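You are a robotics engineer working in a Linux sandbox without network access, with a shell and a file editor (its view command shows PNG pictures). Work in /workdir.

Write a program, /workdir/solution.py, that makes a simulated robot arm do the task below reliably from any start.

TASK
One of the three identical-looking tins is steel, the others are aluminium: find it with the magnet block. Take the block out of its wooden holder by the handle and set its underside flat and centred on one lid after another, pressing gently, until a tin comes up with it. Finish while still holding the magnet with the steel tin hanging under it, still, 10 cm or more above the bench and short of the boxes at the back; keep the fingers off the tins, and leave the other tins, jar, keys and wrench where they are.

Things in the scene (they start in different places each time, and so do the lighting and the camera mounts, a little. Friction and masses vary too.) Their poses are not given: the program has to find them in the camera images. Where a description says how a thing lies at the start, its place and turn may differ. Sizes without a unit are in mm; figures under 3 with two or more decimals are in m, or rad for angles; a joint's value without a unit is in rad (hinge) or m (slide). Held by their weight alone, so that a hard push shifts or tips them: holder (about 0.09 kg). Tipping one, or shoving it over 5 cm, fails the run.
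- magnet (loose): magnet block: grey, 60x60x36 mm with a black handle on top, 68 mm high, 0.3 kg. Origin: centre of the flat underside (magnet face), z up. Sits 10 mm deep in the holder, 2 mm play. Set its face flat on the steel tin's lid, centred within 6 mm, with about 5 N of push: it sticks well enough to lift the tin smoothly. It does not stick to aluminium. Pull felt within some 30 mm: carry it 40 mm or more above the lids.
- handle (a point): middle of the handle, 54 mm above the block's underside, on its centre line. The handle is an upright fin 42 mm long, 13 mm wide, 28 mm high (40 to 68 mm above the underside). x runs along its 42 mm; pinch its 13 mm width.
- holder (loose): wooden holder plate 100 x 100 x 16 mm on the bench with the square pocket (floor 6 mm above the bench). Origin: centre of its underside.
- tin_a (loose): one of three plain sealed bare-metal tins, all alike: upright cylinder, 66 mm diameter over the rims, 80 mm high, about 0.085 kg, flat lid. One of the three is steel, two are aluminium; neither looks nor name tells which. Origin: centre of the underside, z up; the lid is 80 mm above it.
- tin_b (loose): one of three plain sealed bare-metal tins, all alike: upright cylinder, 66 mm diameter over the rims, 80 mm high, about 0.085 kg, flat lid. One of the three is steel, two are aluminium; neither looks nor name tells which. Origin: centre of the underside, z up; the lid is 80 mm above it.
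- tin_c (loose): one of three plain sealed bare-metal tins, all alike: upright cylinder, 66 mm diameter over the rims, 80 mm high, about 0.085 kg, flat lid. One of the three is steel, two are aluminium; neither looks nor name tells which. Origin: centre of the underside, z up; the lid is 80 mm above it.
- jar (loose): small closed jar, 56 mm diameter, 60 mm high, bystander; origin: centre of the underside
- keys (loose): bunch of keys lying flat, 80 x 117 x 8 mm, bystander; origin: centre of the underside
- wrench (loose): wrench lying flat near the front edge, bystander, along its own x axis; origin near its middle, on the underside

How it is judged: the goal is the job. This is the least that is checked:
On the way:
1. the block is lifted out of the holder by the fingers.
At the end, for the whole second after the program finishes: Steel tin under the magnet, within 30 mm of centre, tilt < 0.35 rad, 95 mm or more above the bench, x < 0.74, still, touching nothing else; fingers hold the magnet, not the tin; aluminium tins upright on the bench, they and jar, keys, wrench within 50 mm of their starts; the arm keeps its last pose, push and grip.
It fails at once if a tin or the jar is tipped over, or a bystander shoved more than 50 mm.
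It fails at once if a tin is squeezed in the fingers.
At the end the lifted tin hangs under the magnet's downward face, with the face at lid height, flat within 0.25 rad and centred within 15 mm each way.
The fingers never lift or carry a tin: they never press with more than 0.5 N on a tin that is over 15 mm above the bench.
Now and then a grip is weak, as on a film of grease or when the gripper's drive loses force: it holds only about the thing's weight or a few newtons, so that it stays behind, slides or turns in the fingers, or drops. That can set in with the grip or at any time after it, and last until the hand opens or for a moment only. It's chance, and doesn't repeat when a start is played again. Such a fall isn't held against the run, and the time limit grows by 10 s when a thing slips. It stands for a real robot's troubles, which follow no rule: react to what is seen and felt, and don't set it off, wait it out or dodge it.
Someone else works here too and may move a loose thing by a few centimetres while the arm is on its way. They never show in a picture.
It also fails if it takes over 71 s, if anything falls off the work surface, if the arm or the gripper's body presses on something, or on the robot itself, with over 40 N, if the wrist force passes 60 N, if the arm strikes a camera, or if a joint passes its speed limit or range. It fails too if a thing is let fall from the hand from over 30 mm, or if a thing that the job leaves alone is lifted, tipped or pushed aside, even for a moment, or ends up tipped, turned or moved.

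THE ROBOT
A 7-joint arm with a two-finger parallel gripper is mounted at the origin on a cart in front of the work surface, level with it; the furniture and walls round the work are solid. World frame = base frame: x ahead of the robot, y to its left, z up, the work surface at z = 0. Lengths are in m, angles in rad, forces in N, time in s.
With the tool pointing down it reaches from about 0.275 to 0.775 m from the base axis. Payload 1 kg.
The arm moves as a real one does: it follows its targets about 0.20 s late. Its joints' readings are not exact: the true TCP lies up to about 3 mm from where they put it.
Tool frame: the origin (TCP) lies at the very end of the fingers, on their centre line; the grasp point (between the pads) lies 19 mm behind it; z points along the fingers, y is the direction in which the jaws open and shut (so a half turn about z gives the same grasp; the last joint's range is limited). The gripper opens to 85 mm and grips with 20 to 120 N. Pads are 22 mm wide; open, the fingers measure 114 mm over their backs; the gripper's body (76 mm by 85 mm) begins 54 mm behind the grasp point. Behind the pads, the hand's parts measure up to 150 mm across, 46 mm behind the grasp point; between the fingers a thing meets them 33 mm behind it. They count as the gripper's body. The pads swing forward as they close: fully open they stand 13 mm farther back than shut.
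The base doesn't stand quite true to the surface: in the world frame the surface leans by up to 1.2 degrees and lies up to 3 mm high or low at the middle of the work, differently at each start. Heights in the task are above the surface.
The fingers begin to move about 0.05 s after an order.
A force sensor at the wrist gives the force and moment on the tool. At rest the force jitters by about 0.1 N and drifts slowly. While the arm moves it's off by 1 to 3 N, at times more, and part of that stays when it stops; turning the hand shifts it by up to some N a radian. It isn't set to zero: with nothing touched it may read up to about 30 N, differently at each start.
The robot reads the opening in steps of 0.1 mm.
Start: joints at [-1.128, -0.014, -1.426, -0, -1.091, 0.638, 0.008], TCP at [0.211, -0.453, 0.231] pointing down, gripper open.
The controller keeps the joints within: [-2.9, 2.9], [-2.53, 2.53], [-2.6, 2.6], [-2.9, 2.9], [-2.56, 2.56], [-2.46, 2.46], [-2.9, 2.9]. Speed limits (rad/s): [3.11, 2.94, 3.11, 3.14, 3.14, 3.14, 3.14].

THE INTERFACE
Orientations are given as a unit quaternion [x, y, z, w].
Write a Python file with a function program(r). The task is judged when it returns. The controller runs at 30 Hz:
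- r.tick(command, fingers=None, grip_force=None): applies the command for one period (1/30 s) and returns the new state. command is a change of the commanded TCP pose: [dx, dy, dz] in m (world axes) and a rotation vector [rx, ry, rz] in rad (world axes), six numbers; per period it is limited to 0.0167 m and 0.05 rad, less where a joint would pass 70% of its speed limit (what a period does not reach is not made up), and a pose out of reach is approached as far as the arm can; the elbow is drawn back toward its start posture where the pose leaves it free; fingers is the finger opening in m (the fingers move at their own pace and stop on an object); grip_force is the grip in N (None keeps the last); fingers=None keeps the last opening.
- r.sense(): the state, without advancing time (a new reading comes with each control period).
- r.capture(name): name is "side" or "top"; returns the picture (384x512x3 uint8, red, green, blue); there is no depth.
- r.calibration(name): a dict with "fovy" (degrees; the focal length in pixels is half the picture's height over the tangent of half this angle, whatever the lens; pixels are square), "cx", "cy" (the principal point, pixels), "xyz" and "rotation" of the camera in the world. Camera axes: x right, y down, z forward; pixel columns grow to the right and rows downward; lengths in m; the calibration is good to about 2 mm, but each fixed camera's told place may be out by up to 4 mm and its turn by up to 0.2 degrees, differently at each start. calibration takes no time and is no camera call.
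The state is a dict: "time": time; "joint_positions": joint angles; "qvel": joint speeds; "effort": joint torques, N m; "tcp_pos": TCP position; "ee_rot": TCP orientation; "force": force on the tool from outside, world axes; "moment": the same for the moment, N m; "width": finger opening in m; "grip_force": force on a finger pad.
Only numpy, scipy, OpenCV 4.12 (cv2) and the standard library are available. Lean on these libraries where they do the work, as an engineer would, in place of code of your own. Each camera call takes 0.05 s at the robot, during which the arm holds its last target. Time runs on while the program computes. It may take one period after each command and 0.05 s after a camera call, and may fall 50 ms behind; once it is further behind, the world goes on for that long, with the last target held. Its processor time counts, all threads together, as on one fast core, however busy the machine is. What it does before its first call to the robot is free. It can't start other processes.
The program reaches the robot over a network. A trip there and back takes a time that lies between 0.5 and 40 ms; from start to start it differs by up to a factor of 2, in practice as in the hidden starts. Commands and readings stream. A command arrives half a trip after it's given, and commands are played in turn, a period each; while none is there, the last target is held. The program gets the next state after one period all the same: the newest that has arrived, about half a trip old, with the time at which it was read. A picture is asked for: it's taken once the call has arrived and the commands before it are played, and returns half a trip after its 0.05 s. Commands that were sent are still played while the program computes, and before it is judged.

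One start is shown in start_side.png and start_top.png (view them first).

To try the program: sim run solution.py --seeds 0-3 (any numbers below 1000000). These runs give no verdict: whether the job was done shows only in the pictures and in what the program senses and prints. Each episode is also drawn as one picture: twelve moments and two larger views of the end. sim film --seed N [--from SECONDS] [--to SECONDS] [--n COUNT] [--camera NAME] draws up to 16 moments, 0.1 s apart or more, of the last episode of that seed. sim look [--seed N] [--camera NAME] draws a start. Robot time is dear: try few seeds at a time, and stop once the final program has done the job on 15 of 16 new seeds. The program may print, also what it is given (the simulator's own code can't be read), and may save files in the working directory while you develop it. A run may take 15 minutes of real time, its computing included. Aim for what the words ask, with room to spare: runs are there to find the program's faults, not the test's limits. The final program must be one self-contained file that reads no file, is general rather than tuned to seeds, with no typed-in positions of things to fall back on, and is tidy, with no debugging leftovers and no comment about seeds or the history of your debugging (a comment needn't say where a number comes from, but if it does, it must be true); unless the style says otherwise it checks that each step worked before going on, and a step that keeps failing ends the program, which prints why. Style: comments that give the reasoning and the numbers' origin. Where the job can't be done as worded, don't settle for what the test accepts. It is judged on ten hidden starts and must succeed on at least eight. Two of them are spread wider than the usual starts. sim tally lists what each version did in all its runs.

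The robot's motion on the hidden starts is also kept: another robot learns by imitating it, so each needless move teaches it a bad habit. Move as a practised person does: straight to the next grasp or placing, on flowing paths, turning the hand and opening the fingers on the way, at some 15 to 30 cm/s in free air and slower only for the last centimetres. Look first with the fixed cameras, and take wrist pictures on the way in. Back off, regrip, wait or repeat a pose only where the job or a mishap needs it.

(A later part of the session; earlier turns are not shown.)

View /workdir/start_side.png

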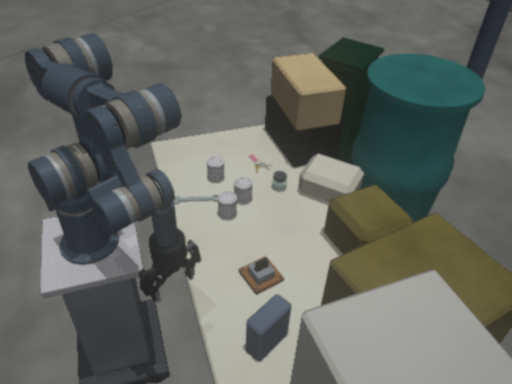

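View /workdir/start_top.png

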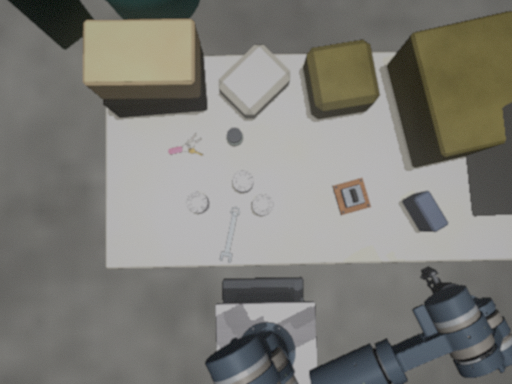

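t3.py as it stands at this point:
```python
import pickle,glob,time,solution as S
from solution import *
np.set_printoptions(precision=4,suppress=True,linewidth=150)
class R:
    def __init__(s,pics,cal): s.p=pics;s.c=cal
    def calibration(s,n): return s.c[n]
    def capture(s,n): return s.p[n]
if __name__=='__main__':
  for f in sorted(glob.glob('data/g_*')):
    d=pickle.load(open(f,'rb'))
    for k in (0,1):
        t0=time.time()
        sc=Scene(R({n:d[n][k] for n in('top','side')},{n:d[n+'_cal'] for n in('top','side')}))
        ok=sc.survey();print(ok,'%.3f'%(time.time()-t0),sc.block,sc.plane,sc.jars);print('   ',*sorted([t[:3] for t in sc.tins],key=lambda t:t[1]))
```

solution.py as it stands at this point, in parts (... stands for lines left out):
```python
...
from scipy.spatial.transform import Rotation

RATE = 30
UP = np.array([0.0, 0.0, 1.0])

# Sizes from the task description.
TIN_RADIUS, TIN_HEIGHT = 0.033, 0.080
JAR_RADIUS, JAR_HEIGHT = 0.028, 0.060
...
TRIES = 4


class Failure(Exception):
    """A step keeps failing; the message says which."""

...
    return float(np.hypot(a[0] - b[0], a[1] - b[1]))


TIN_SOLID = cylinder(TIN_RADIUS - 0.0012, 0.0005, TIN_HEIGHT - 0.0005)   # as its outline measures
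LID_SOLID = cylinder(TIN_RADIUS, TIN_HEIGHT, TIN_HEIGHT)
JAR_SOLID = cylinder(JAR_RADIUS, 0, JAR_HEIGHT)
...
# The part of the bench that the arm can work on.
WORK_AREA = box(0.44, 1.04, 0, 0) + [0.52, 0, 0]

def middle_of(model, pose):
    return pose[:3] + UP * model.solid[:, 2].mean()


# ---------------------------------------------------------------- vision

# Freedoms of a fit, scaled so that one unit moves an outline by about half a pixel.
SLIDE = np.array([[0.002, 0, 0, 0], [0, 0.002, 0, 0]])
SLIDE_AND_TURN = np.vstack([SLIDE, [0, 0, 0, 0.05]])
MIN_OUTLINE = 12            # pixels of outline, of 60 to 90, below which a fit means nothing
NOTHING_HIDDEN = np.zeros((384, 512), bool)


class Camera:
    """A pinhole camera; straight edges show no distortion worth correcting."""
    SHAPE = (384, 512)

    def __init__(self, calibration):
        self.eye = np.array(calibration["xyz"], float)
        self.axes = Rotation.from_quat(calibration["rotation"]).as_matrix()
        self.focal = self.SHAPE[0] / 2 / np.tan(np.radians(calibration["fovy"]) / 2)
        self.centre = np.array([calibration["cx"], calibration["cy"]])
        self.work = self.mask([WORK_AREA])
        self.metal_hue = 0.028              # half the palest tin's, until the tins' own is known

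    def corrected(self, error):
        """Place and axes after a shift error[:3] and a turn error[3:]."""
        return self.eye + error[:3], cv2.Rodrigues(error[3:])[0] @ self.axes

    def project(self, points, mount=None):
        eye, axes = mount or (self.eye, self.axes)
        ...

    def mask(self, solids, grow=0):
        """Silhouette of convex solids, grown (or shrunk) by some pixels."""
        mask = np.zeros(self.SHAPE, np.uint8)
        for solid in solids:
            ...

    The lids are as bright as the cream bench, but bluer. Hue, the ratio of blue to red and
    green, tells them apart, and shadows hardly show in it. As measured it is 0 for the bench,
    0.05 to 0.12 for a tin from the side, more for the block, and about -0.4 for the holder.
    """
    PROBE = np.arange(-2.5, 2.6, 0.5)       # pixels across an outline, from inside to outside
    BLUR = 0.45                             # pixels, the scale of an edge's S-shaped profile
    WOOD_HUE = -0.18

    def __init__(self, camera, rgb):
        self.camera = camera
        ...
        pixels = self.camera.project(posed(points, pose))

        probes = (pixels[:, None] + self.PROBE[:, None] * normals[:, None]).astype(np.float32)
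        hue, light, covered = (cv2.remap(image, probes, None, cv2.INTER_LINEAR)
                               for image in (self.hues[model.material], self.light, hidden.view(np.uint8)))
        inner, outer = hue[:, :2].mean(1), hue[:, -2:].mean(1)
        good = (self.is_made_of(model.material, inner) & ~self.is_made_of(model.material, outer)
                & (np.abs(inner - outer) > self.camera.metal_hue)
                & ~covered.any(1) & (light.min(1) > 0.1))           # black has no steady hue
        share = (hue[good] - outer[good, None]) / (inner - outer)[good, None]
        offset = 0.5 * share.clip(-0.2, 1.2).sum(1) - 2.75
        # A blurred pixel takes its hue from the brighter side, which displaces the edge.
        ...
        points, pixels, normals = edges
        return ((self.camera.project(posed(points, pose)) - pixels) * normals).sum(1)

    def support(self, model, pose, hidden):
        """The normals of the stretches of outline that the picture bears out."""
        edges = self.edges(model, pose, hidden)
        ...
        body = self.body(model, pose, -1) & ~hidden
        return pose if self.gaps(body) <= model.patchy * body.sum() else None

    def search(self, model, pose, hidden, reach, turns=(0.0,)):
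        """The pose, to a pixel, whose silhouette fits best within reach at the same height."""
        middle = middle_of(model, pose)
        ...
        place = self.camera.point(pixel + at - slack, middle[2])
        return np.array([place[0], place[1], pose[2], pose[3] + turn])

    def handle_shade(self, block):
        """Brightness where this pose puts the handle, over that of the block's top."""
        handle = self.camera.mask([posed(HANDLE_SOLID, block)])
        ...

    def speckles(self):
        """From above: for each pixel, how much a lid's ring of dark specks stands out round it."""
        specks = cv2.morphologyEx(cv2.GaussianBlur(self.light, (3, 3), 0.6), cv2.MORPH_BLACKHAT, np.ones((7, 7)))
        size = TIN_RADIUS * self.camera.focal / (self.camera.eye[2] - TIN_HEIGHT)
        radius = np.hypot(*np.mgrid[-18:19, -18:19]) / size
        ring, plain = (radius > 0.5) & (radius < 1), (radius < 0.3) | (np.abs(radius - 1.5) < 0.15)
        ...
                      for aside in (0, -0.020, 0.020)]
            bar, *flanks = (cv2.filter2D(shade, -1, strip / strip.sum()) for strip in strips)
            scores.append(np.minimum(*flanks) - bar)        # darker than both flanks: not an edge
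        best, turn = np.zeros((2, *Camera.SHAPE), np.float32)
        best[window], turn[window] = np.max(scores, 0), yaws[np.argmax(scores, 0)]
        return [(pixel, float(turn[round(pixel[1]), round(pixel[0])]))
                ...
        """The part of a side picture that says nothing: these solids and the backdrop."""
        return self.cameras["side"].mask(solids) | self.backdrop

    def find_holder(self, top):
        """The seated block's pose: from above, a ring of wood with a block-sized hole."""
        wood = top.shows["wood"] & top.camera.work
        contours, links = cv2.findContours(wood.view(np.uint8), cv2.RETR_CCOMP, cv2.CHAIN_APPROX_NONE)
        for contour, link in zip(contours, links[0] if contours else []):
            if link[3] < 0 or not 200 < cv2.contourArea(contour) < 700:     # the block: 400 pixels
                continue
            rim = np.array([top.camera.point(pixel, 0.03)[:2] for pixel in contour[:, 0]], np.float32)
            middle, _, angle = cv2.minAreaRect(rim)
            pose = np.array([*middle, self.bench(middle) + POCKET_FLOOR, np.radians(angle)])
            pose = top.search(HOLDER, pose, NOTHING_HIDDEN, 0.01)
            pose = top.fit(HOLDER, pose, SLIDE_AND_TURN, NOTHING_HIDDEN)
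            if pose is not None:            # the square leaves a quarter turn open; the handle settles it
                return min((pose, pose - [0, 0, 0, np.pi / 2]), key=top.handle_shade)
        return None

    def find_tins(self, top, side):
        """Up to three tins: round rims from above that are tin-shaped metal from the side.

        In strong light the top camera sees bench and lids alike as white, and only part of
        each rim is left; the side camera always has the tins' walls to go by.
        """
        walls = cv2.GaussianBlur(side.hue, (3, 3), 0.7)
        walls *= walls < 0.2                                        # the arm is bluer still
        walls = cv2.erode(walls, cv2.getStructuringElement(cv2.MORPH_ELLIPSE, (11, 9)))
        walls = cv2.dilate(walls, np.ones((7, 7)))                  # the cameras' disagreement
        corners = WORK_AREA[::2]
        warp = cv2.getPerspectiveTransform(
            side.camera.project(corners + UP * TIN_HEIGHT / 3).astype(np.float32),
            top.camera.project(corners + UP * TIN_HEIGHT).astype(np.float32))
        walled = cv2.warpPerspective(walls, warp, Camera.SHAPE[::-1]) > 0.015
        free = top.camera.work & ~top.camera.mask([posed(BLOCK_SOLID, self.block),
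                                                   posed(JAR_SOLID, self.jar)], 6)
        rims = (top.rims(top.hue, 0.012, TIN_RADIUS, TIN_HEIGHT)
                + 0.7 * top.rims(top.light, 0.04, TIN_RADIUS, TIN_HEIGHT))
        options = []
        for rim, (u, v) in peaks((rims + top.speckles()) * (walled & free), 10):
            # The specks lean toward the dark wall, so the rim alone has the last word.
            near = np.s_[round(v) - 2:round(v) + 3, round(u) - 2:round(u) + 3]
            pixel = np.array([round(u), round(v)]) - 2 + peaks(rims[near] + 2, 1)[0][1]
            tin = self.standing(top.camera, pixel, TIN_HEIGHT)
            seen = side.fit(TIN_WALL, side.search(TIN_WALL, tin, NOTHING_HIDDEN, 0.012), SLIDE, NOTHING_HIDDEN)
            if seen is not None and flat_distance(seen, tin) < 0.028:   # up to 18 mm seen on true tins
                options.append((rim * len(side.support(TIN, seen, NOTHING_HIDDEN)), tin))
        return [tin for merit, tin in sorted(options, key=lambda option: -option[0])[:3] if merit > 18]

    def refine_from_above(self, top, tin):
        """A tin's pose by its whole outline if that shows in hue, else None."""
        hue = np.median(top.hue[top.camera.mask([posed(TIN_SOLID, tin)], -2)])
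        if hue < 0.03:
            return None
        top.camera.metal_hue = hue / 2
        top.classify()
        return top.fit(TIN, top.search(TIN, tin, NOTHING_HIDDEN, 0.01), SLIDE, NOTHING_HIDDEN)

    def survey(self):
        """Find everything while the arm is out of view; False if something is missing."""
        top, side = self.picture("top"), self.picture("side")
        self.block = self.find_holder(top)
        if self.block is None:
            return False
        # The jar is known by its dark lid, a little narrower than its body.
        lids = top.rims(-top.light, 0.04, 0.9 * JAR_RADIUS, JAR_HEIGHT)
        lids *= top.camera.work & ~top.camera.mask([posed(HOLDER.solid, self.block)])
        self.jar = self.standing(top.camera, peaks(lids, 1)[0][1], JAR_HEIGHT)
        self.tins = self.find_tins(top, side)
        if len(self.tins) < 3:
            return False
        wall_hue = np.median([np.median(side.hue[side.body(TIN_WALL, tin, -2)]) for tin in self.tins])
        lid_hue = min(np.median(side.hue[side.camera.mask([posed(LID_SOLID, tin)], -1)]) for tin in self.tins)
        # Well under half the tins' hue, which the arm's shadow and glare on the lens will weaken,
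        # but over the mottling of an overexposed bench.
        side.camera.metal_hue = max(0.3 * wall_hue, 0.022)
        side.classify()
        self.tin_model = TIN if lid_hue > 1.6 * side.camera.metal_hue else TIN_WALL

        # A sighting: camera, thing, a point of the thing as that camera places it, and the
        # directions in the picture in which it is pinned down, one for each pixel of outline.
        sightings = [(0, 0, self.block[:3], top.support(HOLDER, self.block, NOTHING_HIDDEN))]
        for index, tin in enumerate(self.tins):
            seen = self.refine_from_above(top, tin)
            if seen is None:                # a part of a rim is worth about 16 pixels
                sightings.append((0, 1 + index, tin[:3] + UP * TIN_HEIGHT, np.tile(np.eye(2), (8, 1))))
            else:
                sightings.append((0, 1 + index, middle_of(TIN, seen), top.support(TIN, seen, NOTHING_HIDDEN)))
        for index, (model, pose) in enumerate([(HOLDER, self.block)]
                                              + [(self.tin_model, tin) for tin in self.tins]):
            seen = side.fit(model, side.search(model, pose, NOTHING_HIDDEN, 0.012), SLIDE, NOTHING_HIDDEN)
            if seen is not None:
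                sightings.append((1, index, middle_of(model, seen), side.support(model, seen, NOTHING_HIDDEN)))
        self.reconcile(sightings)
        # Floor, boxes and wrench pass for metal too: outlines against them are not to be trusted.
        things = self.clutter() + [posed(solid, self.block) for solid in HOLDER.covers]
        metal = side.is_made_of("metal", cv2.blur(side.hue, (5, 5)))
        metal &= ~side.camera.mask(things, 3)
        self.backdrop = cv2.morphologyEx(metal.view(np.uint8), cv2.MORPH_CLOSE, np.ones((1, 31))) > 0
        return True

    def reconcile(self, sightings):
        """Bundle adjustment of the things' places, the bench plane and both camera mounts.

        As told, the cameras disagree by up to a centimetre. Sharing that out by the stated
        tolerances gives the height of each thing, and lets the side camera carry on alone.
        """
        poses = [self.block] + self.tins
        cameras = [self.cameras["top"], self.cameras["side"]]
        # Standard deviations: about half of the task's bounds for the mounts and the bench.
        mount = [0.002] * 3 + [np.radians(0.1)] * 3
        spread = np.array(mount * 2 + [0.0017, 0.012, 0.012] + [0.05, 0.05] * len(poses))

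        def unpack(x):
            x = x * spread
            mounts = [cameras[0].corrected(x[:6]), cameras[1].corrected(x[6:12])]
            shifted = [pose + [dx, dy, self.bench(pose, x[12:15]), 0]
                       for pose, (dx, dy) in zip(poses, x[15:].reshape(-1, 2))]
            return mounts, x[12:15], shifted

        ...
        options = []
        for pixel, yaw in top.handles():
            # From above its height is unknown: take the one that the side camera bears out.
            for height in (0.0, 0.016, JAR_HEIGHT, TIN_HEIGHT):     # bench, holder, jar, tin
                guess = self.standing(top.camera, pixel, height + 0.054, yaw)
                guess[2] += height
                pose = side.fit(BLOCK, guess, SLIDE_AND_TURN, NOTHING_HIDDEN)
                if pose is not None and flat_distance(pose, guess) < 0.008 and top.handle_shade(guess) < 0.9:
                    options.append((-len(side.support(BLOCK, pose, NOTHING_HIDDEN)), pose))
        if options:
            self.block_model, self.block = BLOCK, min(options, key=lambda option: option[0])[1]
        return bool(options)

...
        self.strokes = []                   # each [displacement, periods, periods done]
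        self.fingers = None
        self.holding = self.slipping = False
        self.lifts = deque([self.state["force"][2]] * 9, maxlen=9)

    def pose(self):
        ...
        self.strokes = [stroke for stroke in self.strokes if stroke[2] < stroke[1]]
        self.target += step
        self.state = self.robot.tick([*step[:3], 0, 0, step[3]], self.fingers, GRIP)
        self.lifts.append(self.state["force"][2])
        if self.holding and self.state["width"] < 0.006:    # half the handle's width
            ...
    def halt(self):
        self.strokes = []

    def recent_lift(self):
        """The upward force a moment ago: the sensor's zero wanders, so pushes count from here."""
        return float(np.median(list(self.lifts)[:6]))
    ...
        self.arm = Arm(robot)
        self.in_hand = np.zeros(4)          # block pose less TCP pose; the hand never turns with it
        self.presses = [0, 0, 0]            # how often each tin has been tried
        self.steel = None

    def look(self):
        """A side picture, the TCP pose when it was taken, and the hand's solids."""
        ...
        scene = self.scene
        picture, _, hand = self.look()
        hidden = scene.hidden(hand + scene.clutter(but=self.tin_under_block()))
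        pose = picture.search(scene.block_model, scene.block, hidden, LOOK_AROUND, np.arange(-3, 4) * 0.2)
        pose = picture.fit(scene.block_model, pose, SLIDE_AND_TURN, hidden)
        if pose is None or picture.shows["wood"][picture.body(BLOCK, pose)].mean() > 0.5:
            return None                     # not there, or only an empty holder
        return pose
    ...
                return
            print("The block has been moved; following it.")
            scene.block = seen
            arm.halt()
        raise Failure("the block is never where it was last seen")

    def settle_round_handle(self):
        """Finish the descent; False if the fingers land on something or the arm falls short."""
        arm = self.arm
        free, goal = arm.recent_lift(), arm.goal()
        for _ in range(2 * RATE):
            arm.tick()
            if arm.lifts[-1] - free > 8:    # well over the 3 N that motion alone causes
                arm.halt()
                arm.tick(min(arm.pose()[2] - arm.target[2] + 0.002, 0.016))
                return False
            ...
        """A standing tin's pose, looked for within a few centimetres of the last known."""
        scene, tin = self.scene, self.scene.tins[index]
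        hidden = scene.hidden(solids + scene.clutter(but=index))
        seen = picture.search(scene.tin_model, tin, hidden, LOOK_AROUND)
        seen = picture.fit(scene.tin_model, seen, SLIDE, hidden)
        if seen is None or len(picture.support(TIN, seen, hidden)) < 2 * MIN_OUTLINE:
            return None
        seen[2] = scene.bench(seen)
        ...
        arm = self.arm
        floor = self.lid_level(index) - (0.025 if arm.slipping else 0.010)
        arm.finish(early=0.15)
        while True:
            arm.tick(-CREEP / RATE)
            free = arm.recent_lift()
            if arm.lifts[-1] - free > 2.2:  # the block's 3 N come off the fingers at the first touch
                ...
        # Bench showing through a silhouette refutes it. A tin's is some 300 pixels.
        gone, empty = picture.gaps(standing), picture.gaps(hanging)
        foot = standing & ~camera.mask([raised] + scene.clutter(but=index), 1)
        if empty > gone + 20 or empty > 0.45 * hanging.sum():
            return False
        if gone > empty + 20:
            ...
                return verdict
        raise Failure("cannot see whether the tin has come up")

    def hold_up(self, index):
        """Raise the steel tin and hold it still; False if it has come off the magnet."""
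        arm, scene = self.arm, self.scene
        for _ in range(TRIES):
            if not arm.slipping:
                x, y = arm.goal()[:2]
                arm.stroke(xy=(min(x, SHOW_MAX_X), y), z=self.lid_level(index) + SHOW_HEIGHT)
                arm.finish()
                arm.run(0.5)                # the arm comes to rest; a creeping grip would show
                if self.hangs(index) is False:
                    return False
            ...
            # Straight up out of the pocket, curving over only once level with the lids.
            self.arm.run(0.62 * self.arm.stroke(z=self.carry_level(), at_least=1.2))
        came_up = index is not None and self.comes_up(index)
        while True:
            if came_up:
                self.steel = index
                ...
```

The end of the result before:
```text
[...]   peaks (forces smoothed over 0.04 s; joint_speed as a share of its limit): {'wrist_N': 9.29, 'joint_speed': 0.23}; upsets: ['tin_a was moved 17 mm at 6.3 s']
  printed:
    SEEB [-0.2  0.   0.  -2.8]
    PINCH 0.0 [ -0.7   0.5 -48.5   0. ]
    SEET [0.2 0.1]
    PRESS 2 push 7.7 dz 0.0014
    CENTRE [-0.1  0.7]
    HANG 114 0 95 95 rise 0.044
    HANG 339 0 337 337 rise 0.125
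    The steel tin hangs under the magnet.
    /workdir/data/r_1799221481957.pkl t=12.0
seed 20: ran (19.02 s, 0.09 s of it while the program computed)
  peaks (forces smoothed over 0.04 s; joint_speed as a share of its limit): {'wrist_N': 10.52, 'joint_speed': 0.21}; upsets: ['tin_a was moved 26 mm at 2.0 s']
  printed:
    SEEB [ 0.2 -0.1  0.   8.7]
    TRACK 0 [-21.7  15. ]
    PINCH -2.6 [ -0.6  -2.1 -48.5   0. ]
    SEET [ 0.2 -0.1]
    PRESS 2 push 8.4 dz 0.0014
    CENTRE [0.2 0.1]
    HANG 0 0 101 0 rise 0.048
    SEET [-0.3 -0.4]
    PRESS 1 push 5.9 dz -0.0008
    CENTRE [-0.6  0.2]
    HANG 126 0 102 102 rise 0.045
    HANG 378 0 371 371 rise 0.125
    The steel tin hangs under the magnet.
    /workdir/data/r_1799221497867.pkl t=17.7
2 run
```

```bash
cd /workdir; python3 - <<'E'
s=open('solution.py').read()
def rep(a,b):
    global s
    assert s.count(a)>=1,a
    s=s.replace(a,b)
def between(a,b,new):
    global s
    i=s.index(a);j=s.index(b,i);s=s[:i]+new+s[j:]
between('# Sizes from the task','class Failure','''PICTURE_SHAPE = (384, 512)

# From the task description.
TIN_RADIUS, TIN_HEIGHT = 0.033, 0.080
JAR_RADIUS, JAR_HEIGHT = 0.028, 0.060
HOLDER_HEIGHT, POCKET_FLOOR, POCKET_PLAY = 0.016, 0.006, 0.002
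HANDLE_MIDDLE, HANDLE_TOP = 0.054, 0.068
CENTRED = 0.006             # how near the lid's centre the block is to be set
PRESS = 5.0                 # and with what push

GRASP_HEIGHT = 0.046        # fingertips over the block's face: 6 mm above the handle's foot
OPENING = 0.040             # 13 mm clear on each side of the handle
GRIP = 24.0                 # ample for 4 N; a harder squeeze pushes the block down (22 N at 80 N)
CARRY_GAP = 0.060           # over the lids: the 40 mm asked, and room to see under the block
SHOW_HEIGHT = 0.125         # tin over the bench at the end: the 100 mm asked, and a margin
SHOW_MAX_X = 0.68           # a tin's radius and a margin short of the 0.74 limit
CREEP = 0.004               # m/s; contact is stiff and the arm late, so 8 mm/s gives some 14 N
CREEP_FROM = 0.004          # covers the usual error in a lid's height as the cameras give it
PAD_GIVE = 0.001            # measured: on average lids are met this much earlier than seen
PULL = 0.6                  # measured while creeping: steel draws 0.7 N or more, aluminium 0.3 at most
MOVED = 0.005               # a thing at rest shifts by under 3 mm from picture to picture
SLIPPED = 0.006             # likewise the block in the fingers, by up to 5 mm as the arm moves
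LOOK_AROUND = 0.07          # how far a thing may have been moved: "a few centimetres"
OVERLAP = 0.35              # s by which one stroke runs into the next
TRIES = 4


''')
rep('UP = np.array([0.0, 0.0, 1.0])\n\n','UP = np.array([0.0, 0.0, 1.0])\n')
between('TIN_SOLID = cyl','# ---------------------------------------------------------------- vision','''def middle_of(model, pose):
    return pose[:3] + UP * model.solid[:, 2].mean()


TIN_SOLID = cylinder(TIN_RADIUS - 0.0012, 0.0005, TIN_HEIGHT - 0.0005)
LID_SOLID = cylinder(TIN_RADIUS, TIN_HEIGHT, TIN_HEIGHT)
JAR_SOLID = cylinder(JAR_RADIUS, 0, JAR_HEIGHT)
BLOCK_SOLID = box(0.060, 0.060, 0, 0.036)
HANDLE_SOLID = box(0.042, 0.013, 0.036, HANDLE_TOP)

# What the cameras look for: a convex solid, its material, the solids that cover part of it, and
# the share of the rest that may fail to look like metal (the dark block loses its hue in glare).
# Outlines measure 1 to 1.5 mm inside the stated sizes, so these solids are that much smaller.
Model = namedtuple("Model", "solid material covers patchy")
TIN = Model(TIN_SOLID, "metal", [], 0.15)
TIN_WALL = Model(TIN_SOLID, "metal", [LID_SOLID], 0.15)         # for when lids burn out to white
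HANGING_TIN = Model(TIN_SOLID - UP * TIN_HEIGHT, "metal", [BLOCK_SOLID], 0.15)
BLOCK = Model(box(0.057, 0.057, 0.0015, 0.0345), "metal", [HANDLE_SOLID], 0.35)
# The holder's outline is much the clearer, so it stands for the block seated in it.
HOLDER = Model(box(0.098, 0.098, 0, HOLDER_HEIGHT) - UP * POCKET_FLOOR, "wood",
               [BLOCK_SOLID, HANDLE_SOLID], 1.0)

# Fingers and gripper body about the TCP, generously: only used to mask them in pictures.
HAND_SOLIDS = [box(0.030, 0.070, 0, 0.06), box(0.09, 0.15, 0.05, 0.30)]
# Where things are looked for: within the arm's reach and short of the boxes at the back.
WORK_AREA = box(0.44, 1.04, 0, TIN_HEIGHT) + [0.52, 0, 0]


''')
rep('np.zeros((384, 512), bool)','np.zeros(PICTURE_SHAPE, bool)');rep('    SHAPE = (384, 512)\n','');rep('self.SHAPE','PICTURE_SHAPE');rep('Camera.SHAPE','PICTURE_SHAPE')
rep("# half the palest tin's, until the tins' own is known","# under the palest tin's, until these tins' own is known")
rep('''    0.05 to 0.12 for a tin from the side, more for the block, and about -0.4 for the holder.''','''    0.04 to 0.13 for a tin from the side, more for the block, and -0.2 to -0.45 for the holder.''')
rep('''    WOOD_HUE = -0.18
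''','''    WOOD_HUE = -0.18                        # with redness counted in; shadows stay above it
''')
rep('''        hue, light, covered = (cv2.remap(image, probes, None, cv2.INTER_LINEAR)
                               for image in (self.hues[model.material], self.light, hidden.view(np.uint8)))''','''        hue, light, covered = (cv2.remap(image, probes, None, cv2.INTER_LINEAR) for image in
                               (self.hues[model.material], self.light, hidden.view(np.uint8)))''')
rep('''        share = (hue[good]''','''        # The area under the profile is the distance from the probe's start to the edge.
        share = (hue[good]''')
rep('''        specks = cv2.morphologyEx(cv2.GaussianBlur(self.light, (3, 3), 0.6), cv2.MORPH_BLACKHAT, np.ones((7, 7)))
''','''        light = cv2.GaussianBlur(self.light, (3, 3), 0.6)
        specks = cv2.morphologyEx(light, cv2.MORPH_BLACKHAT, np.ones((7, 7)))
''')
rep('''    def handle_shade(''','''    def locate(self, model, pose, reach, hidden=NOTHING_HIDDEN, turns=(0.0,)):
        """Search, then fit; None if the model isn't within reach of the pose."""
        freedoms = SLIDE_AND_TURN if len(turns) > 1 else SLIDE
        return self.fit(model, self.search(model, pose, reach, hidden, turns), freedoms, hidden)

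    def handle_shade(''')
rep('def search(self, model, pose, hidden, reach, turns=(0.0,))','def search(self, model, pose, reach, hidden, turns)')
rep('def support(self, model, pose, hidden)','def support(self, model, pose, hidden=NOTHING_HIDDEN)')
between('    def find_holder(','    def reconcile(','''    def find_holder(self, top):
        """The seated block's pose: from above, a ring of wood with a block-sized hole."""
        contours, links = cv2.findContours(top.shows["wood"].view(np.uint8), cv2.RETR_CCOMP,
                                           cv2.CHAIN_APPROX_NONE)
        for contour, link in zip(contours, links[0] if contours else []):
            u, v = contour[:, 0].mean(0).astype(int)
            # The block covers about 400 pixels.
            if link[3] < 0 or not top.camera.work[v, u] or not 200 < cv2.contourArea(contour) < 700:
                continue
            rim = np.array([top.camera.point(pixel, 0.03)[:2] for pixel in contour[:, 0]], np.float32)
            middle, _, angle = cv2.minAreaRect(rim)
            pose = np.array([*middle, self.bench(middle) + POCKET_FLOOR, np.radians(angle)])
            pose = top.locate(HOLDER, pose, 0.01, turns=(-0.1, 0.0, 0.1))
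            if pose is not None and len(top.support(HOLDER, pose)) > 60:    # half of its outline
                # The square leaves a quarter turn open; the black handle settles it.
                return min((pose, pose - [0, 0, 0, np.pi / 2]), key=top.handle_shade)
        return None

    def find_jar(self, top):
        """The jar is known by its dark lid, a little narrower than its body."""
        lids = top.rims(-top.light, 0.04, 0.9 * JAR_RADIUS, JAR_HEIGHT)
        lids *= top.camera.work & ~top.camera.mask([posed(HOLDER.solid, self.block)])
        return self.standing(top.camera, peaks(lids, 1)[0][1], JAR_HEIGHT)

    def find_tins(self, top, side):
        """Up to three tins: round lids from above that are tin-shaped metal from the side.

        In strong light the top camera sees bench and lids alike as white, and only specks and
        part of each rim are left; the side camera still has the tins' walls to go by.
        """
        walls = cv2.GaussianBlur(side.hue, (3, 3), 0.7)
        walls *= walls < 0.2                                        # the arm is bluer still
        walls = cv2.erode(walls, cv2.getStructuringElement(cv2.MORPH_ELLIPSE, (11, 9)))
        walls = cv2.dilate(walls, np.ones((7, 7)))                  # the cameras' disagreement
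        corners = WORK_AREA[::2]
        warp = cv2.getPerspectiveTransform(                         # from a wall to its own lid
            side.camera.project(corners + UP * TIN_HEIGHT / 3).astype(np.float32),
            top.camera.project(corners + UP * TIN_HEIGHT).astype(np.float32))
        walled = cv2.warpPerspective(walls, warp, PICTURE_SHAPE[::-1]) > 0.015
        free = top.camera.work & ~top.camera.mask([posed(BLOCK_SOLID, self.block),
                                                   posed(JAR_SOLID, self.jar)], 6)
        rims = (top.rims(top.hue, 0.012, TIN_RADIUS, TIN_HEIGHT)
                + 0.7 * top.rims(top.light, 0.04, TIN_RADIUS, TIN_HEIGHT))
        # Corners and shadows score up to about 0.5, so a better rim needs no wall to vouch for
        # it: that tin may stand behind the parked arm.
        plain = rims > 0.62
        options = []
        for likeness, (u, v) in peaks((rims + top.speckles()) * ((walled | plain) & free), 10):
            # The specks lean toward the dark wall, so the rim alone fixes the place.
            u, v = round(u), round(v)
            pixel = np.array([u, v]) - 2 + peaks(rims[v - 2:v + 3, u - 2:u + 3] + 2, 1)[0][1]
            tin = self.standing(top.camera, pixel, TIN_HEIGHT)
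            seen = side.locate(TIN_WALL, tin, 0.012)
            # Along the side camera's line of sight the two views can differ by some 2 cm.
            agreed = seen is not None and flat_distance(seen, tin) < 0.028
            merit = likeness * len(side.support(TIN, seen)) if agreed else 0
            # Measured merits: tins 27 and more, anything else 15 at most.
            if merit > 18 or plain[v, u]:
                options.append((merit, tin))
        return [tin for _, tin in sorted(options, key=lambda option: -option[0])[:3]]

    def learn_tins_hue(self, side):
        """Set what counts as metal from the side by how the tins look in this light."""
        camera = side.camera
        wall = np.median([np.median(side.hue[side.body(TIN_WALL, tin, -2)]) for tin in self.tins])
        lid = min(np.median(side.hue[camera.mask([posed(LID_SOLID, tin)], -1)]) for tin in self.tins)
        # Well under half the tins' hue, which the arm's shadow and glare on the lens will weaken,
        # but over the mottling of an overexposed bench.
        camera.metal_hue = max(0.3 * wall, 0.022)
        side.classify()
        self.tin_model = TIN if lid > 1.6 * camera.metal_hue else TIN_WALL

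    def sight_tin_from_above(self, top, tin):
        """A point of the tin and its support: by the whole outline if that shows in hue."""
        hue = np.median(top.hue[top.body(TIN, tin, -2)])
        if hue > 0.03:
            top.camera.metal_hue = hue / 2
            top.classify()
            seen = top.locate(TIN, tin, 0.01)
            if seen is not None:
                return middle_of(TIN, seen), top.support(TIN, seen)
        # A part of a rim is less sure: weigh it as 16 pixels of outline.
        return tin[:3] + UP * TIN_HEIGHT, np.tile(np.eye(2), (8, 1))

    def survey(self):
        """Find everything while the arm is out of view; False if something is missing."""
        top, side = self.picture("top"), self.picture("side")
        self.block = self.find_holder(top)
        if self.block is None:
            return False
        self.jar = self.find_jar(top)
        self.tins = self.find_tins(top, side)
        if len(self.tins) < 3:
            return False
        self.learn_tins_hue(side)

        # A sighting: camera, thing, a point of the thing as that camera places it, and the
        # directions in the picture in which it is pinned down, one for each pixel of outline.
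        sightings = [(0, 0, self.block[:3], top.support(HOLDER, self.block))]
        sightings += [(0, 1 + i, *self.sight_tin_from_above(top, tin)) for i, tin in enumerate(self.tins)]
        for index, (model, pose) in enumerate(zip([HOLDER] + [self.tin_model] * 3,
                                                  [self.block] + self.tins)):
            seen = side.locate(model, pose, 0.012)
            if seen is not None and len(side.support(model, seen)) >= 2 * MIN_OUTLINE:
                sightings.append((1, index, middle_of(model, seen), side.support(model, seen)))
        self.reconcile(sightings)

        # Floor, boxes and wrench pass for metal too: outlines against them are not to be trusted.
        things = self.clutter() + [posed(solid, self.block) for solid in HOLDER.covers]
        metal = side.is_made_of("metal", cv2.blur(side.hue, (5, 5))) & ~side.camera.mask(things, 3)
        # Closing it across a tin's width takes in the floor that a tin now hides.
        self.backdrop = cv2.morphologyEx(metal.view(np.uint8), cv2.MORPH_CLOSE, np.ones((1, 31))) > 0
        return True

''')
rep('(0.0, 0.016, JAR_HEIGHT, TIN_HEIGHT):     # bench, holder, jar, tin','(0.0, HOLDER_HEIGHT, JAR_HEIGHT, TIN_HEIGHT):')
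rep('height + 0.054','height + HANDLE_MIDDLE')
rep('''                if pose is not None and flat_distance(pose, guess) < 0.008 and top.handle_shade(guess) < 0.9:
                    options.append((-len(side.support(BLOCK, pose, NOTHING_HIDDEN)), pose))''','''                if (pose is not None and flat_distance(pose, guess) < 0.008
                        and top.handle_shade(guess) < 0.9):
                    options.append((len(side.support(BLOCK, pose)), pose))''')
rep('BLOCK, min(options, key=lambda option: option[0])[1]','BLOCK, max(options, key=lambda option: option[0])[1]')
rep('''        pose = picture.search(scene.block_model, scene.block, hidden, LOOK_AROUND, np.arange(-3, 4) * 0.2)
        pose = picture.fit(scene.block_model, pose, SLIDE_AND_TURN, hidden)
''','''        pose = picture.locate(scene.block_model, scene.block, LOOK_AROUND, hidden, np.arange(-3, 4) * 0.2)
''')
rep('''        seen = picture.search(scene.tin_model, tin, hidden, LOOK_AROUND)
        seen = picture.fit(scene.tin_model, seen, SLIDE, hidden)
''','''        seen = picture.locate(scene.tin_model, tin, LOOK_AROUND, hidden)
''')
rep('self.lifts','self.forces_up');rep('arm.lifts','arm.forces_up');rep('recent_lift','recent_force_up')
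rep('''        self.steel = None
''','''        self.pulled = None                  # the tin whose pull has been felt
        self.steel = None                   # the tin that has been seen to come up
''')
between('''        while True:
            arm.tick(-CREEP''','        arm.halt()\n        touched','''        weights = []
        while True:
            arm.tick(-CREEP / RATE)
            free = arm.recent_force_up()
            weights.append(-free)
            if arm.forces_up[-1] - free > 2.2:      # the block's 3 N come off at the first touch
                break
            if arm.target[2] < floor:
                return False
        # The first 0.4 s of readings still hold the braking from the descent.
        if len(weights) > 20 and weights[-1] - weights[12] > PULL:
            self.pulled = index
''')
between('''        if empty > gone + 20 or''','''    def hold_up(''','''        # The gap under the block may be filled by what stands behind; the foot then tells.
        footed = foot.sum() > 25 and picture.gaps(foot) < 0.3 * foot.sum() and index != self.pulled
        if empty > gone + 20 or empty > 0.45 * hanging.sum():
            return False
        if gone <= empty + 20:
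            return False if footed else None
        if footed:
            return None
        self.check_grip(picture, tcp, scene.hidden(scene.clutter(but=index)), HANGING_TIN)
        return True

    def raise_high(self, index):
        arm = self.arm
        x, y, z, _ = arm.goal()
        level = self.lid_level(index) + SHOW_HEIGHT
        if level - z > 0.002:
            arm.stroke(xy=(min(x, SHOW_MAX_X), y), z=level)
        arm.finish()

    def comes_up(self, index):
        """Lift the block off a lid and see whether the tin follows."""
        verdict = None
        if index != self.pulled:            # most likely aluminium: go no higher than the next carry
            self.arm.stroke(z=self.carry_level(), at_least=0.75)
            self.arm.finish(early=0.1)
            verdict = self.hangs(index)
        if verdict is None:
            self.raise_high(index)
            verdict = self.hangs(index)
        if verdict is None and index != self.pulled:
            raise Failure("can neither see nor feel whether the tin has come up")
        return verdict is not False

''')
rep('''                x, y = arm.goal()[:2]
                arm.stroke(xy=(min(x, SHOW_MAX_X), y), z=self.lid_level(index) + SHOW_HEIGHT)
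                arm.finish()
''','''                self.raise_high(index)
''')
open('solution.py','w').write(s)
E
sed -n '/^    def reconcile/,$p' solution.py; awk 'length>110{print FILENAME": "FNR}' solution.py; python3 -m pyflakes solution.py 2>&1 | head
```

```bash
cd /workdir; cat > t18.py <<'E'
from t3 import *
import sol_debug as O
m=0;n=0
for i,f in enumerate(sorted(glob.glob('data/g_*'))+sorted(glob.glob('data/r_*'))):
    d=pickle.load(open(f,'rb'))
    r=R({n:d[n][0] for n in('top','side')},{n:d[n+'_cal'] for n in('top','side')}) if 'top' in d else R({n:im for n,im,_,_ in d['pics'][:2]},d['cal'])
    a,b=Scene(r),O.Scene(r);x,y=a.survey(),b.survey();n+=1
    if not(x and y): print(i,x,y);continue
    e=max([np.abs(a.block-b.block)[:3].max(),abs(np.sin(a.block[3]-b.block[3]))*.05]+[min(np.abs(t-u).max() for u in b.tins) for t in a.tins]);m=max(m,e)
    if e>.0015: print(i,e)
print(n,m)
E
python3 t18.py
python3 - <<'E'
import sys;sys.path.insert(0,'/workdir')
from t3 import *
# all 80 look pictures from above: holder found?
d=pickle.load(open(sorted(glob.glob('/workdir/data/g_*'))[2],'rb'));bad=[]
for s in range(100,180):
    im=cv2.imread(f'/workdir/looks/top_{s}.png')[...,::-1]
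    sc=Scene(R({'top':im},{n:d[n+'_cal'] for n in('top','side')}));top=sc.picture('top');p=sc.find_holder(top)
    if p is None or top.handle_shade(p)>.85*top.handle_shade(p+[0,0,0,1.57]): bad.append((s,p))
print(bad)
E
```

```text
    def reconcile(self, sightings):
        """Bundle adjustment of the things' places, the bench plane and both camera mounts.

        As told, the cameras disagree by up to a centimetre. Sharing that out by the stated
        tolerances gives the height of each thing, and lets the side camera carry on alone.
        """
        poses = [self.block] + self.tins
        cameras = [self.cameras["top"], self.cameras["side"]]
        # Standard deviations: about half of the task's bounds for the mounts and the bench.
        mount = [0.002] * 3 + [np.radians(0.1)] * 3
        spread = np.array(mount * 2 + [0.0017, 0.012, 0.012] + [0.05, 0.05] * len(poses))

        def unpack(x):
            x = x * spread
            mounts = [cameras[0].corrected(x[:6]), cameras[1].corrected(x[6:12])]
            shifted = [pose + [dx, dy, self.bench(pose, x[12:15]), 0]
                       for pose, (dx, dy) in zip(poses, x[15:].reshape(-1, 2))]
            return mounts, x[12:15], shifted

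        def residuals(x):
            mounts, _, shifted = unpack(x)
            rows = [x]
            for number, index, point, normals in sightings:
                camera = cameras[number]
                moved = np.append(shifted[index][:2], point[2] + shifted[index][2] - poses[index][2])
                rows.append(normals @ (camera.project(moved, mounts[number]) - camera.project(point)))
            return np.concatenate(rows)

        x = least_squares(residuals, np.zeros(len(spread)), method="lm", ftol=1e-3).x
        mounts, self.plane, (self.block, *self.tins) = unpack(x)
        for camera, (eye, axes) in zip(cameras, mounts):
            camera.eye, camera.axes = eye, axes

    def find_fallen_block(self):
        """With the arm out of view, find the block standing upright wherever it landed."""
        top, side = self.picture("top"), self.picture("side")
        seated = self.find_holder(top)
        if seated is not None:
            self.block_model, self.block = HOLDER, seated
            return True
        options = []
        for pixel, yaw in top.handles():
            # From above its height is unknown: take the one that the side camera bears out.
            for height in (0.0, HOLDER_HEIGHT, JAR_HEIGHT, TIN_HEIGHT):
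                guess = self.standing(top.camera, pixel, height + HANDLE_MIDDLE, yaw)
                guess[2] += height
                pose = side.fit(BLOCK, guess, SLIDE_AND_TURN, NOTHING_HIDDEN)
                if (pose is not None and flat_distance(pose, guess) < 0.008
                        and top.handle_shade(guess) < 0.9):
                    options.append((len(side.support(BLOCK, pose)), pose))
        if options:
            self.block_model, self.block = BLOCK, max(options, key=lambda option: option[0])[1]
        return bool(options)


# ---------------------------------------------------------------- motion

class Arm:
    """Moves as a sum of minimum-jerk strokes; overlapping them rounds the corners."""

    def __init__(self, robot):
        self.robot = robot
        self.state = robot.sense()
        self.target = self.pose()           # the commanded TCP pose
        self.home = self.target.copy()
        self.strokes = []                   # each [displacement, periods, periods done]
        self.fingers = None
        self.holding = self.slipping = False
        self.forces_up = deque([self.state["force"][2]] * 9, maxlen=9)

    def pose(self):
        axes = Rotation.from_quat(self.state["ee_rot"]).as_matrix()
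        return np.append(self.state["tcp_pos"], np.arctan2(axes[1, 0], axes[0, 0]))

    @staticmethod
    def progress(t):
        return t ** 3 * (10 - 15 * t + 6 * t * t)

    def goal(self):
        """Where the strokes under way will leave the target."""
        return self.target + sum(d * (1 - self.progress(k / n)) for d, n, k in self.strokes)

    def stroke(self, xy=None, z=None, yaw=None, at_least=0.0):
        """Start a stroke to the given coordinates; returns its duration."""
        now = self.goal()
        to = now.copy()
        for part, value in ((slice(0, 2), xy), (2, z), (3, yaw)):
            if value is not None:
                to[part] = value
        move = to - now
        # The peak is 1.875 times the mean speed: this keeps it near 0.3 m/s and 1.4 rad/s.
        duration = max(0.35 + np.linalg.norm(move[:3]) / 0.18, abs(move[3]) / 0.75, at_least)
        self.strokes.append([move, int(np.ceil(duration * RATE)), 0])
        return duration

    def tick(self, rise=0.0):
        step = np.array([0, 0, rise, 0.0])
        for stroke in self.strokes:
            move, periods, done = stroke
            step += move * (self.progress((done + 1) / periods) - self.progress(done / periods))
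            stroke[2] += 1
        self.strokes = [stroke for stroke in self.strokes if stroke[2] < stroke[1]]
        self.target += step
        self.state = self.robot.tick([*step[:3], 0, 0, step[3]], self.fingers, GRIP)
        self.forces_up.append(self.state["force"][2])
        if self.holding and self.state["width"] < 0.006:    # half the handle's width
            raise BlockLost
        if self.holding and self.state["grip_force"] < 0.5 * GRIP:
            self.slipping = True

    def run(self, seconds):
        for _ in range(round(seconds * RATE)):
            self.tick()

    def finish(self, early=0.0):
        """Play the strokes until `early` seconds before the last one ends."""
        while any(n - k > early * RATE for _, n, k in self.strokes):
            self.tick()

    def halt(self):
        self.strokes = []

    def recent_force_up(self):
        """The upward force a moment ago: the sensor's zero wanders, so pushes count from here."""
        return float(np.median(list(self.forces_up)[:6]))

    def release(self):
        self.holding, self.slipping, self.fingers = False, False, OPENING

    def squeeze(self):
        """Shut the fingers until they stop; True if they have a firm hold of the handle."""
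        self.fingers = 0.0
        for _ in range(RATE // 2):          # they shut at 0.15 m/s
            self.tick()
            if self.state["grip_force"] > 0.7 * GRIP:
                break
        self.holding = 0.008 < self.state["width"] < 0.016 and self.state["grip_force"] > 0.7 * GRIP
        return self.holding


# ---------------------------------------------------------------- the job

class Job:
    def __init__(self, robot):
        self.robot = robot
        self.scene = Scene(robot)
        self.arm = Arm(robot)
        self.in_hand = np.zeros(4)          # block pose less TCP pose; the hand never turns with it
        self.presses = [0, 0, 0]            # how often each tin has been tried
        self.pulled = None                  # the tin whose pull has been felt
        self.steel = None                   # the tin that has been seen to come up

    def look(self):
        """A side picture, the TCP pose when it was taken, and the hand's solids."""
        arm = self.arm
        before, then = arm.pose(), arm.state["time"]
        picture = self.scene.picture("side")
        arm.state = self.robot.sense()
        # The picture dates from the start of the call's 0.05 s.
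        share = 1 - 0.05 / max(arm.state["time"] - then, 0.05)
        tcp = np.append(before[:3] + share * (arm.pose() - before)[:3], arm.target[3])
        return picture, tcp, [posed(solid, tcp) for solid in HAND_SOLIDS]

    def lid_level(self, index):
        """TCP height at which the block's face should meet a lid."""
        return self.scene.tins[index][2] + TIN_HEIGHT - self.in_hand[2]

    def carry_level(self):
        return max(map(self.lid_level, range(3))) + CARRY_GAP

    def nearest_tin(self, place):
        return min(range(3), key=lambda index: flat_distance(self.scene.tins[index], place))

    def tin_under_block(self):
        scene = self.scene
        raised = scene.block[2] - scene.bench(scene.block) > (JAR_HEIGHT + TIN_HEIGHT) / 2
        return self.nearest_tin(scene.block) if raised else None

    def note_block_on(self, index, tcp):
        self.scene.block, self.scene.block_model = tcp + self.in_hand, BLOCK
        self.scene.block[2:] = self.scene.tins[index][2] + TIN_HEIGHT, self.arm.target[3]

    # ---- picking the block up

    def grasp_yaw(self):
        """Of the grasps a half turn apart, the nearest that the last joint can keep everywhere."""
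        bearings = np.array([np.arctan2(p[1], p[0]) for p in self.scene.tins + [self.scene.block]])
        options = self.scene.block[3] + np.pi * np.arange(-3, 4)
        # That joint stands at about yaw less bearing; 2.3 is well inside its 2.9 each way.
        return min(options, key=lambda yaw: (max(np.abs(yaw - bearings).max(), 2.3),
                                             abs(yaw - self.arm.target[3])))

    def see_block(self):
        """The resting block's pose, looked for within a few centimetres of the last known."""
        scene = self.scene
        picture, _, hand = self.look()
        hidden = scene.hidden(hand + scene.clutter(but=self.tin_under_block()))
        pose = picture.locate(scene.block_model, scene.block, LOOK_AROUND, hidden, np.arange(-3, 4) * 0.2)
        if pose is None or picture.shows["wood"][picture.body(BLOCK, pose)].mean() > 0.5:
            return None                     # not there, or only an empty holder
        return pose

    def swing_over_handle(self):
        """Swing in over the handle and start down, checking on the way that it is still there."""
        arm, scene = self.arm, self.scene
        arm.release()
        for _ in range(TRIES):
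            block = scene.block
            # Clear of the handle and of the lids until the hand is over the block.
            hover = max(block[2] + HANDLE_TOP, scene.bench(block) + TIN_HEIGHT) + 0.045
            duration = arm.stroke(xy=block[:2], yaw=self.grasp_yaw())
            arm.run(0.25 * duration)
            arm.stroke(z=hover, at_least=0.75 * duration)
            arm.finish(early=OVERLAP)
            arm.stroke(z=block[2] + GRASP_HEIGHT, at_least=1.0)
            arm.run(OVERLAP)
            seen = self.see_block()
            # Unseen, it is still best sought where it was; the fingers will tell.
            if seen is None or (flat_distance(seen, block) < MOVED and abs(seen[3] - block[3]) < 0.1):
                return
            print("The block has been moved; following it.")
            scene.block = seen
            arm.halt()
        raise Failure("the block is never where it was last seen")

    def settle_round_handle(self):
        """Finish the descent; False if the fingers land on something or the arm falls short."""
        arm = self.arm
        free, goal = arm.recent_force_up(), arm.goal()
        for _ in range(2 * RATE):
            arm.tick()
            if arm.forces_up[-1] - free > 8:    # well over the 3 N that motion alone causes
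                arm.halt()
                arm.tick(min(arm.pose()[2] - arm.target[2] + 0.002, 0.016))
                return False
            if np.linalg.norm((arm.pose() - goal)[:3]) < 0.004:
                return True                 # the rest is made up while the fingers shut
        return False

    def pinch(self):
        """Close on the handle and note how the block lies in the hand; False if it is missed."""
        arm, scene = self.arm, self.scene
        if not arm.squeeze():
            return False
        # The pads centre the block across the handle, so see where it has ended up. Cameras
        # and arm then share one error at block and lid, which cancels in the placing.
        picture, tcp, hand = self.look()
        across = np.array([-np.sin(tcp[3]), np.cos(tcp[3]), 0, 0])
        shift = 0.0
        if self.tin_under_block() is None:  # on a lid too little of its outline shows
            seen = picture.fit(scene.block_model, scene.block, 0.002 * across[None], scene.hidden(hand))
            if seen is not None:
                shift = (seen - scene.block) @ across
        else:
            shift = (tcp + self.in_hand - scene.block) @ across
        if scene.block_model is HOLDER:     # the holder only follows once the play is used up
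            shift *= 1 + POCKET_PLAY / (abs(shift) + POCKET_PLAY)
        scene.block = np.append((scene.block + shift * across)[:3], tcp[3])
        self.in_hand = scene.block - tcp - [0, 0, PAD_GIVE, 0]
        self.keep_track(picture, hand, but=self.tin_under_block())
        return True

    def pick_up(self, lost):
        """Get the handle into the fingers; `lost` if the block has first to be found again."""
        for _ in range(TRIES):
            if lost and self.block_stayed_behind():
                self.arm.stroke(xy=self.scene.block[:2], yaw=self.grasp_yaw())
                self.arm.run(0.1)
                self.arm.stroke(z=self.scene.block[2] + GRASP_HEIGHT, at_least=0.9)
            else:
                if lost:
                    self.stand_back_and_look()
                self.swing_over_handle()
            if self.settle_round_handle() and self.pinch():
                return
            print("No firm hold of the handle; looking again.")
            lost = True
        raise Failure("could not get hold of the handle")

    def block_stayed_behind(self):
        """Open the hand, clear the handle and see whether the block rests right below."""
        arm, scene = self.arm, self.scene
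        arm.halt()
        arm.release()
        index = self.nearest_tin(arm.target)
        if flat_distance(scene.tins[index], arm.target) < 0.02:
            self.note_block_on(index, arm.target)
        if flat_distance(scene.block, arm.target) > 0.02:
            return False
        arm.stroke(z=max(arm.target[2], scene.block[2] + HANDLE_TOP + 0.045))
        arm.finish()
        arm.run(0.2)
        seen = self.see_block()
        if seen is None or flat_distance(seen, scene.block) > 0.012:
            return False
        scene.block = seen
        return True

    def stand_back_and_look(self):
        """Take the arm out of the top camera's view, and find where the block has fallen."""
        arm = self.arm
        arm.stroke(z=arm.home[2])
        arm.finish(early=OVERLAP)
        arm.stroke(xy=arm.home[:2], yaw=arm.home[3])
        arm.finish()
        if not any(self.scene.find_fallen_block() for _ in range(TRIES)):
            raise Failure("the block is not to be seen standing upright within reach")

    def regrip(self):
        """Take a fresh, full grip while the block rests on a lid."""
        print("The grip is slipping; taking a fresh one.")
        self.arm.release()
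        self.arm.run(0.2)
        self.arm.stroke(z=self.scene.block[2] + GRASP_HEIGHT)
        if not (self.settle_round_handle() and self.pinch()):
            raise BlockLost

    # ---- trying a tin

    def check_grip(self, picture, tcp, hidden, model):
        """See whether the block has slid down in the fingers, and allow for it."""
        expected = tcp + self.in_hand
        across = np.cross(picture.camera.axes[:, 2], UP)
        freedoms = 0.002 * np.array([[*across / np.linalg.norm(across), 0], [*UP, 0]])
        for sag in (0.0, 0.008, 0.016):     # a fit reaches 8 mm; the pads cover 22 mm of handle
            seen = picture.fit(model, expected - [0, 0, sag, 0], freedoms, hidden)
            if seen is None:
                continue
            # Only the lower edge tells the height, and only with the sides that belong to it.
            normals = picture.support(model, seen, hidden)
            if (normals[:, 1] > 0.5).sum() >= 3 and (np.abs(normals[:, 0]) > 0.8).sum() >= 6:
                if expected[2] - seen[2] > SLIPPED:
                    self.in_hand[2] -= expected[2] - seen[2]
                    self.arm.slipping = True
                return

    def see_tin(self, index, picture, solids):
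        """A standing tin's pose, looked for within a few centimetres of the last known."""
        scene, tin = self.scene, self.scene.tins[index]
        hidden = scene.hidden(solids + scene.clutter(but=index))
        seen = picture.locate(scene.tin_model, tin, LOOK_AROUND, hidden)
        if seen is None or len(picture.support(TIN, seen, hidden)) < 2 * MIN_OUTLINE:
            return None
        seen[2] = scene.bench(seen)
        return seen

    def keep_track(self, picture, solids, but=None):
        """Note any tin that has plainly left its place, so as to head straight for the new one."""
        scene = self.scene
        for index, tin in enumerate(scene.tins):
            place = picture.body(TIN, tin, -1) & ~scene.white_lids()
            if index != but and picture.gaps(place) > TIN.patchy * place.sum():
                seen = self.see_tin(index, picture, solids)
                if seen is not None:
                    scene.tins[index] = seen

    def carry_to(self, index):
        """Carry the block over a tin and start down, checking tin and grip on the way in."""
        arm, scene = self.arm, self.scene
        for _ in range(TRIES):
            tin = scene.tins[index]
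            arm.stroke(xy=tin[:2] - self.in_hand[:2])
            arm.finish(early=OVERLAP)
            arm.stroke(z=self.lid_level(index) + CREEP_FROM, at_least=0.95)
            arm.run(OVERLAP)
            picture, tcp, hand = self.look()
            self.check_grip(picture, tcp, scene.hidden(hand + scene.clutter()), BLOCK)
            seen = self.see_tin(index, picture, hand + [posed(BLOCK_SOLID, tcp + self.in_hand)])
            if seen is None or flat_distance(seen, tin) < MOVED:
                if arm.slipping:            # the face hangs lower than planned, and may go on sinking
                    arm.halt()
                    arm.stroke(z=self.lid_level(index) + 2 * CREEP_FROM, at_least=0.8)
                return
            print("The tin has been moved; following it.")
            scene.tins[index] = seen
            arm.halt()
            arm.stroke(z=self.carry_level())
        raise Failure("the tin is never where it was last seen")

    def press(self, index):
        """Finish the descent by touch and press; False if no lid is met."""
        arm = self.arm
        floor = self.lid_level(index) - (0.025 if arm.slipping else 0.010)
        arm.finish(early=0.15)
        weights = []
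        while True:
            arm.tick(-CREEP / RATE)
            free = arm.recent_force_up()
            weights.append(-free)
            if arm.forces_up[-1] - free > 2.2:      # the block's 3 N come off at the first touch
                break
            if arm.target[2] < floor:
                return False
        # The first 0.4 s of readings still hold the braking from the descent.
        if len(weights) > 20 and weights[-1] - weights[12] > PULL:
            self.pulled = index
        arm.halt()
        touched = arm.pose()
        arm.tick(0.0005)                    # takes back most of what the arm has yet to follow
        for _ in range(2 * TRIES):
            arm.run(0.23)
            push = arm.forces_up[-1] - free
            if push > 0.75 * PRESS:
                break
            arm.tick(-0.00015)              # about 2 N more
        else:
            arm.slipping = True             # the push doesn't build up: the pads slide down the handle
        early = touched[2] - self.lid_level(index)
        if early > SLIPPED:
            arm.slipping = True
        self.in_hand[2] -= early            # most of that error will be the same at the next lid
        self.note_block_on(index, touched)
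        return True

    def try_tin(self, index):
        """Press the block on the middle of a lid and lift it; True if the tin comes up."""
        arm, scene = self.arm, self.scene
        for _ in range(TRIES):
            self.carry_to(index)
            if self.press(index):
                picture, _, hand = self.look()
                seen = self.see_tin(index, picture, hand + [posed(BLOCK_SOLID, scene.block)])
                # Only a plain miss counts: this half-hidden outline is itself good to 2 mm or so.
                centred = seen is None or flat_distance(seen, scene.block) < CENTRED + 0.002
                if centred:
                    self.presses[index] += 1
                else:
                    scene.tins[index] = seen
                self.keep_track(picture, hand, but=index)
                if arm.slipping:
                    self.regrip()
                if self.comes_up(index):
                    return True
                if centred:
                    return False
            else:
                arm.stroke(z=self.carry_level())
                arm.finish(early=OVERLAP)
            print("The block did not land on the middle of the lid; trying again.")
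        raise Failure("could not set the block on the middle of a lid")

    def hangs(self, index):
        """Whether a tin hangs from the raised block; None if the picture can't tell."""
        scene = self.scene
        picture, tcp, _ = self.look()
        camera, tin = picture.camera, scene.tins[index]
        raised = posed(TIN_SOLID, tin + np.append((tcp + self.in_hand - scene.block)[:3], 0))
        standing = picture.body(TIN, tin, -1) & ~scene.white_lids()
        hanging = camera.mask([raised], -1) & ~scene.white_lids(but=index)
        # Bench showing through a silhouette refutes it. A tin's is some 300 pixels.
        gone, empty = picture.gaps(standing), picture.gaps(hanging)
        foot = standing & ~camera.mask([raised] + scene.clutter(but=index), 1)
        # The gap under the block may be filled by what stands behind; the foot then tells.
        footed = foot.sum() > 25 and picture.gaps(foot) < 0.3 * foot.sum() and index != self.pulled
        if empty > gone + 20 or empty > 0.45 * hanging.sum():
            return False
        if gone <= empty + 20:
            return False if footed else None
        if footed:
            return None
        self.check_grip(picture, tcp, scene.hidden(scene.clutter(but=index)), HANGING_TIN)
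        return True

    def raise_high(self, index):
        arm = self.arm
        x, y, z, _ = arm.goal()
        level = self.lid_level(index) + SHOW_HEIGHT
        if level - z > 0.002:
            arm.stroke(xy=(min(x, SHOW_MAX_X), y), z=level)
        arm.finish()

    def comes_up(self, index):
        """Lift the block off a lid and see whether the tin follows."""
        verdict = None
        if index != self.pulled:            # most likely aluminium: go no higher than the next carry
            self.arm.stroke(z=self.carry_level(), at_least=0.75)
            self.arm.finish(early=0.1)
            verdict = self.hangs(index)
        if verdict is None:
            self.raise_high(index)
            verdict = self.hangs(index)
        if verdict is None and index != self.pulled:
            raise Failure("can neither see nor feel whether the tin has come up")
        return verdict is not False

    def hold_up(self, index):
        """Raise the steel tin and hold it still; False if it has come off the magnet."""
        arm, scene = self.arm, self.scene
        for _ in range(TRIES):
            if not arm.slipping:
                self.raise_high(index)
                arm.run(0.5)                # the arm comes to rest; a creeping grip would show
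                if self.hangs(index) is False:
                    return False
            if not arm.slipping:
                return True
            # Stand the tin down again before the handle slides out altogether.
            arm.halt()
            arm.stroke(xy=(scene.block - self.in_hand)[:2], z=self.lid_level(index) + 2 * CREEP_FROM)
            if not self.press(index):
                raise Failure("could not stand the tin down for a fresh grip")
            self.regrip()
            if not self.comes_up(index):
                return False
        raise Failure("the grip keeps slipping")

    def next_tin(self):
        """The steel tin once known, else the nearest of those tried least."""
        if self.steel is not None:
            return self.steel
        return min(range(3), key=lambda index: (
            self.presses[index], flat_distance(self.scene.tins[index], self.arm.target)))

    def find_steel(self):
        """With the block just gripped, try the tins in turn until one is held up."""
        index = self.tin_under_block()
        if index is None:
            # Straight up out of the pocket, curving over only once level with the lids.
            self.arm.run(0.62 * self.arm.stroke(z=self.carry_level(), at_least=1.2))
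        came_up = index is not None and self.comes_up(index)
        while True:
            if came_up:
                self.steel = index
                if self.hold_up(index):
                    return
                print("The tin has come off the magnet; fetching it.")
            index = self.next_tin()
            if self.presses[index] >= 2:
                raise Failure("no tin stays on the magnet after two tries")
            came_up = self.try_tin(index)

    def run(self):
        if not any(self.scene.survey() for _ in range(TRIES)):
            raise Failure("the cameras do not show three tins and the block in its holder")
        for attempt in range(TRIES):
            try:
                self.pick_up(lost=attempt > 0)
                self.find_steel()
                break
            except BlockLost:
                print("The block has slipped out of the fingers; fetching it.")
        else:
            raise Failure("the block keeps slipping out of the fingers")
        if flat_distance(self.scene.block, self.scene.tins[self.steel]) > 0.015:
            raise Failure("the steel tin is up, but has stuck more than 15 mm off centre")


def program(r):
    try:
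        Job(r).run()
        print("The steel tin hangs under the magnet.")
    except Failure as reason:
        print(f"Stopped: {reason}.")
```

```text
110 0.000474673011200272
[]
```

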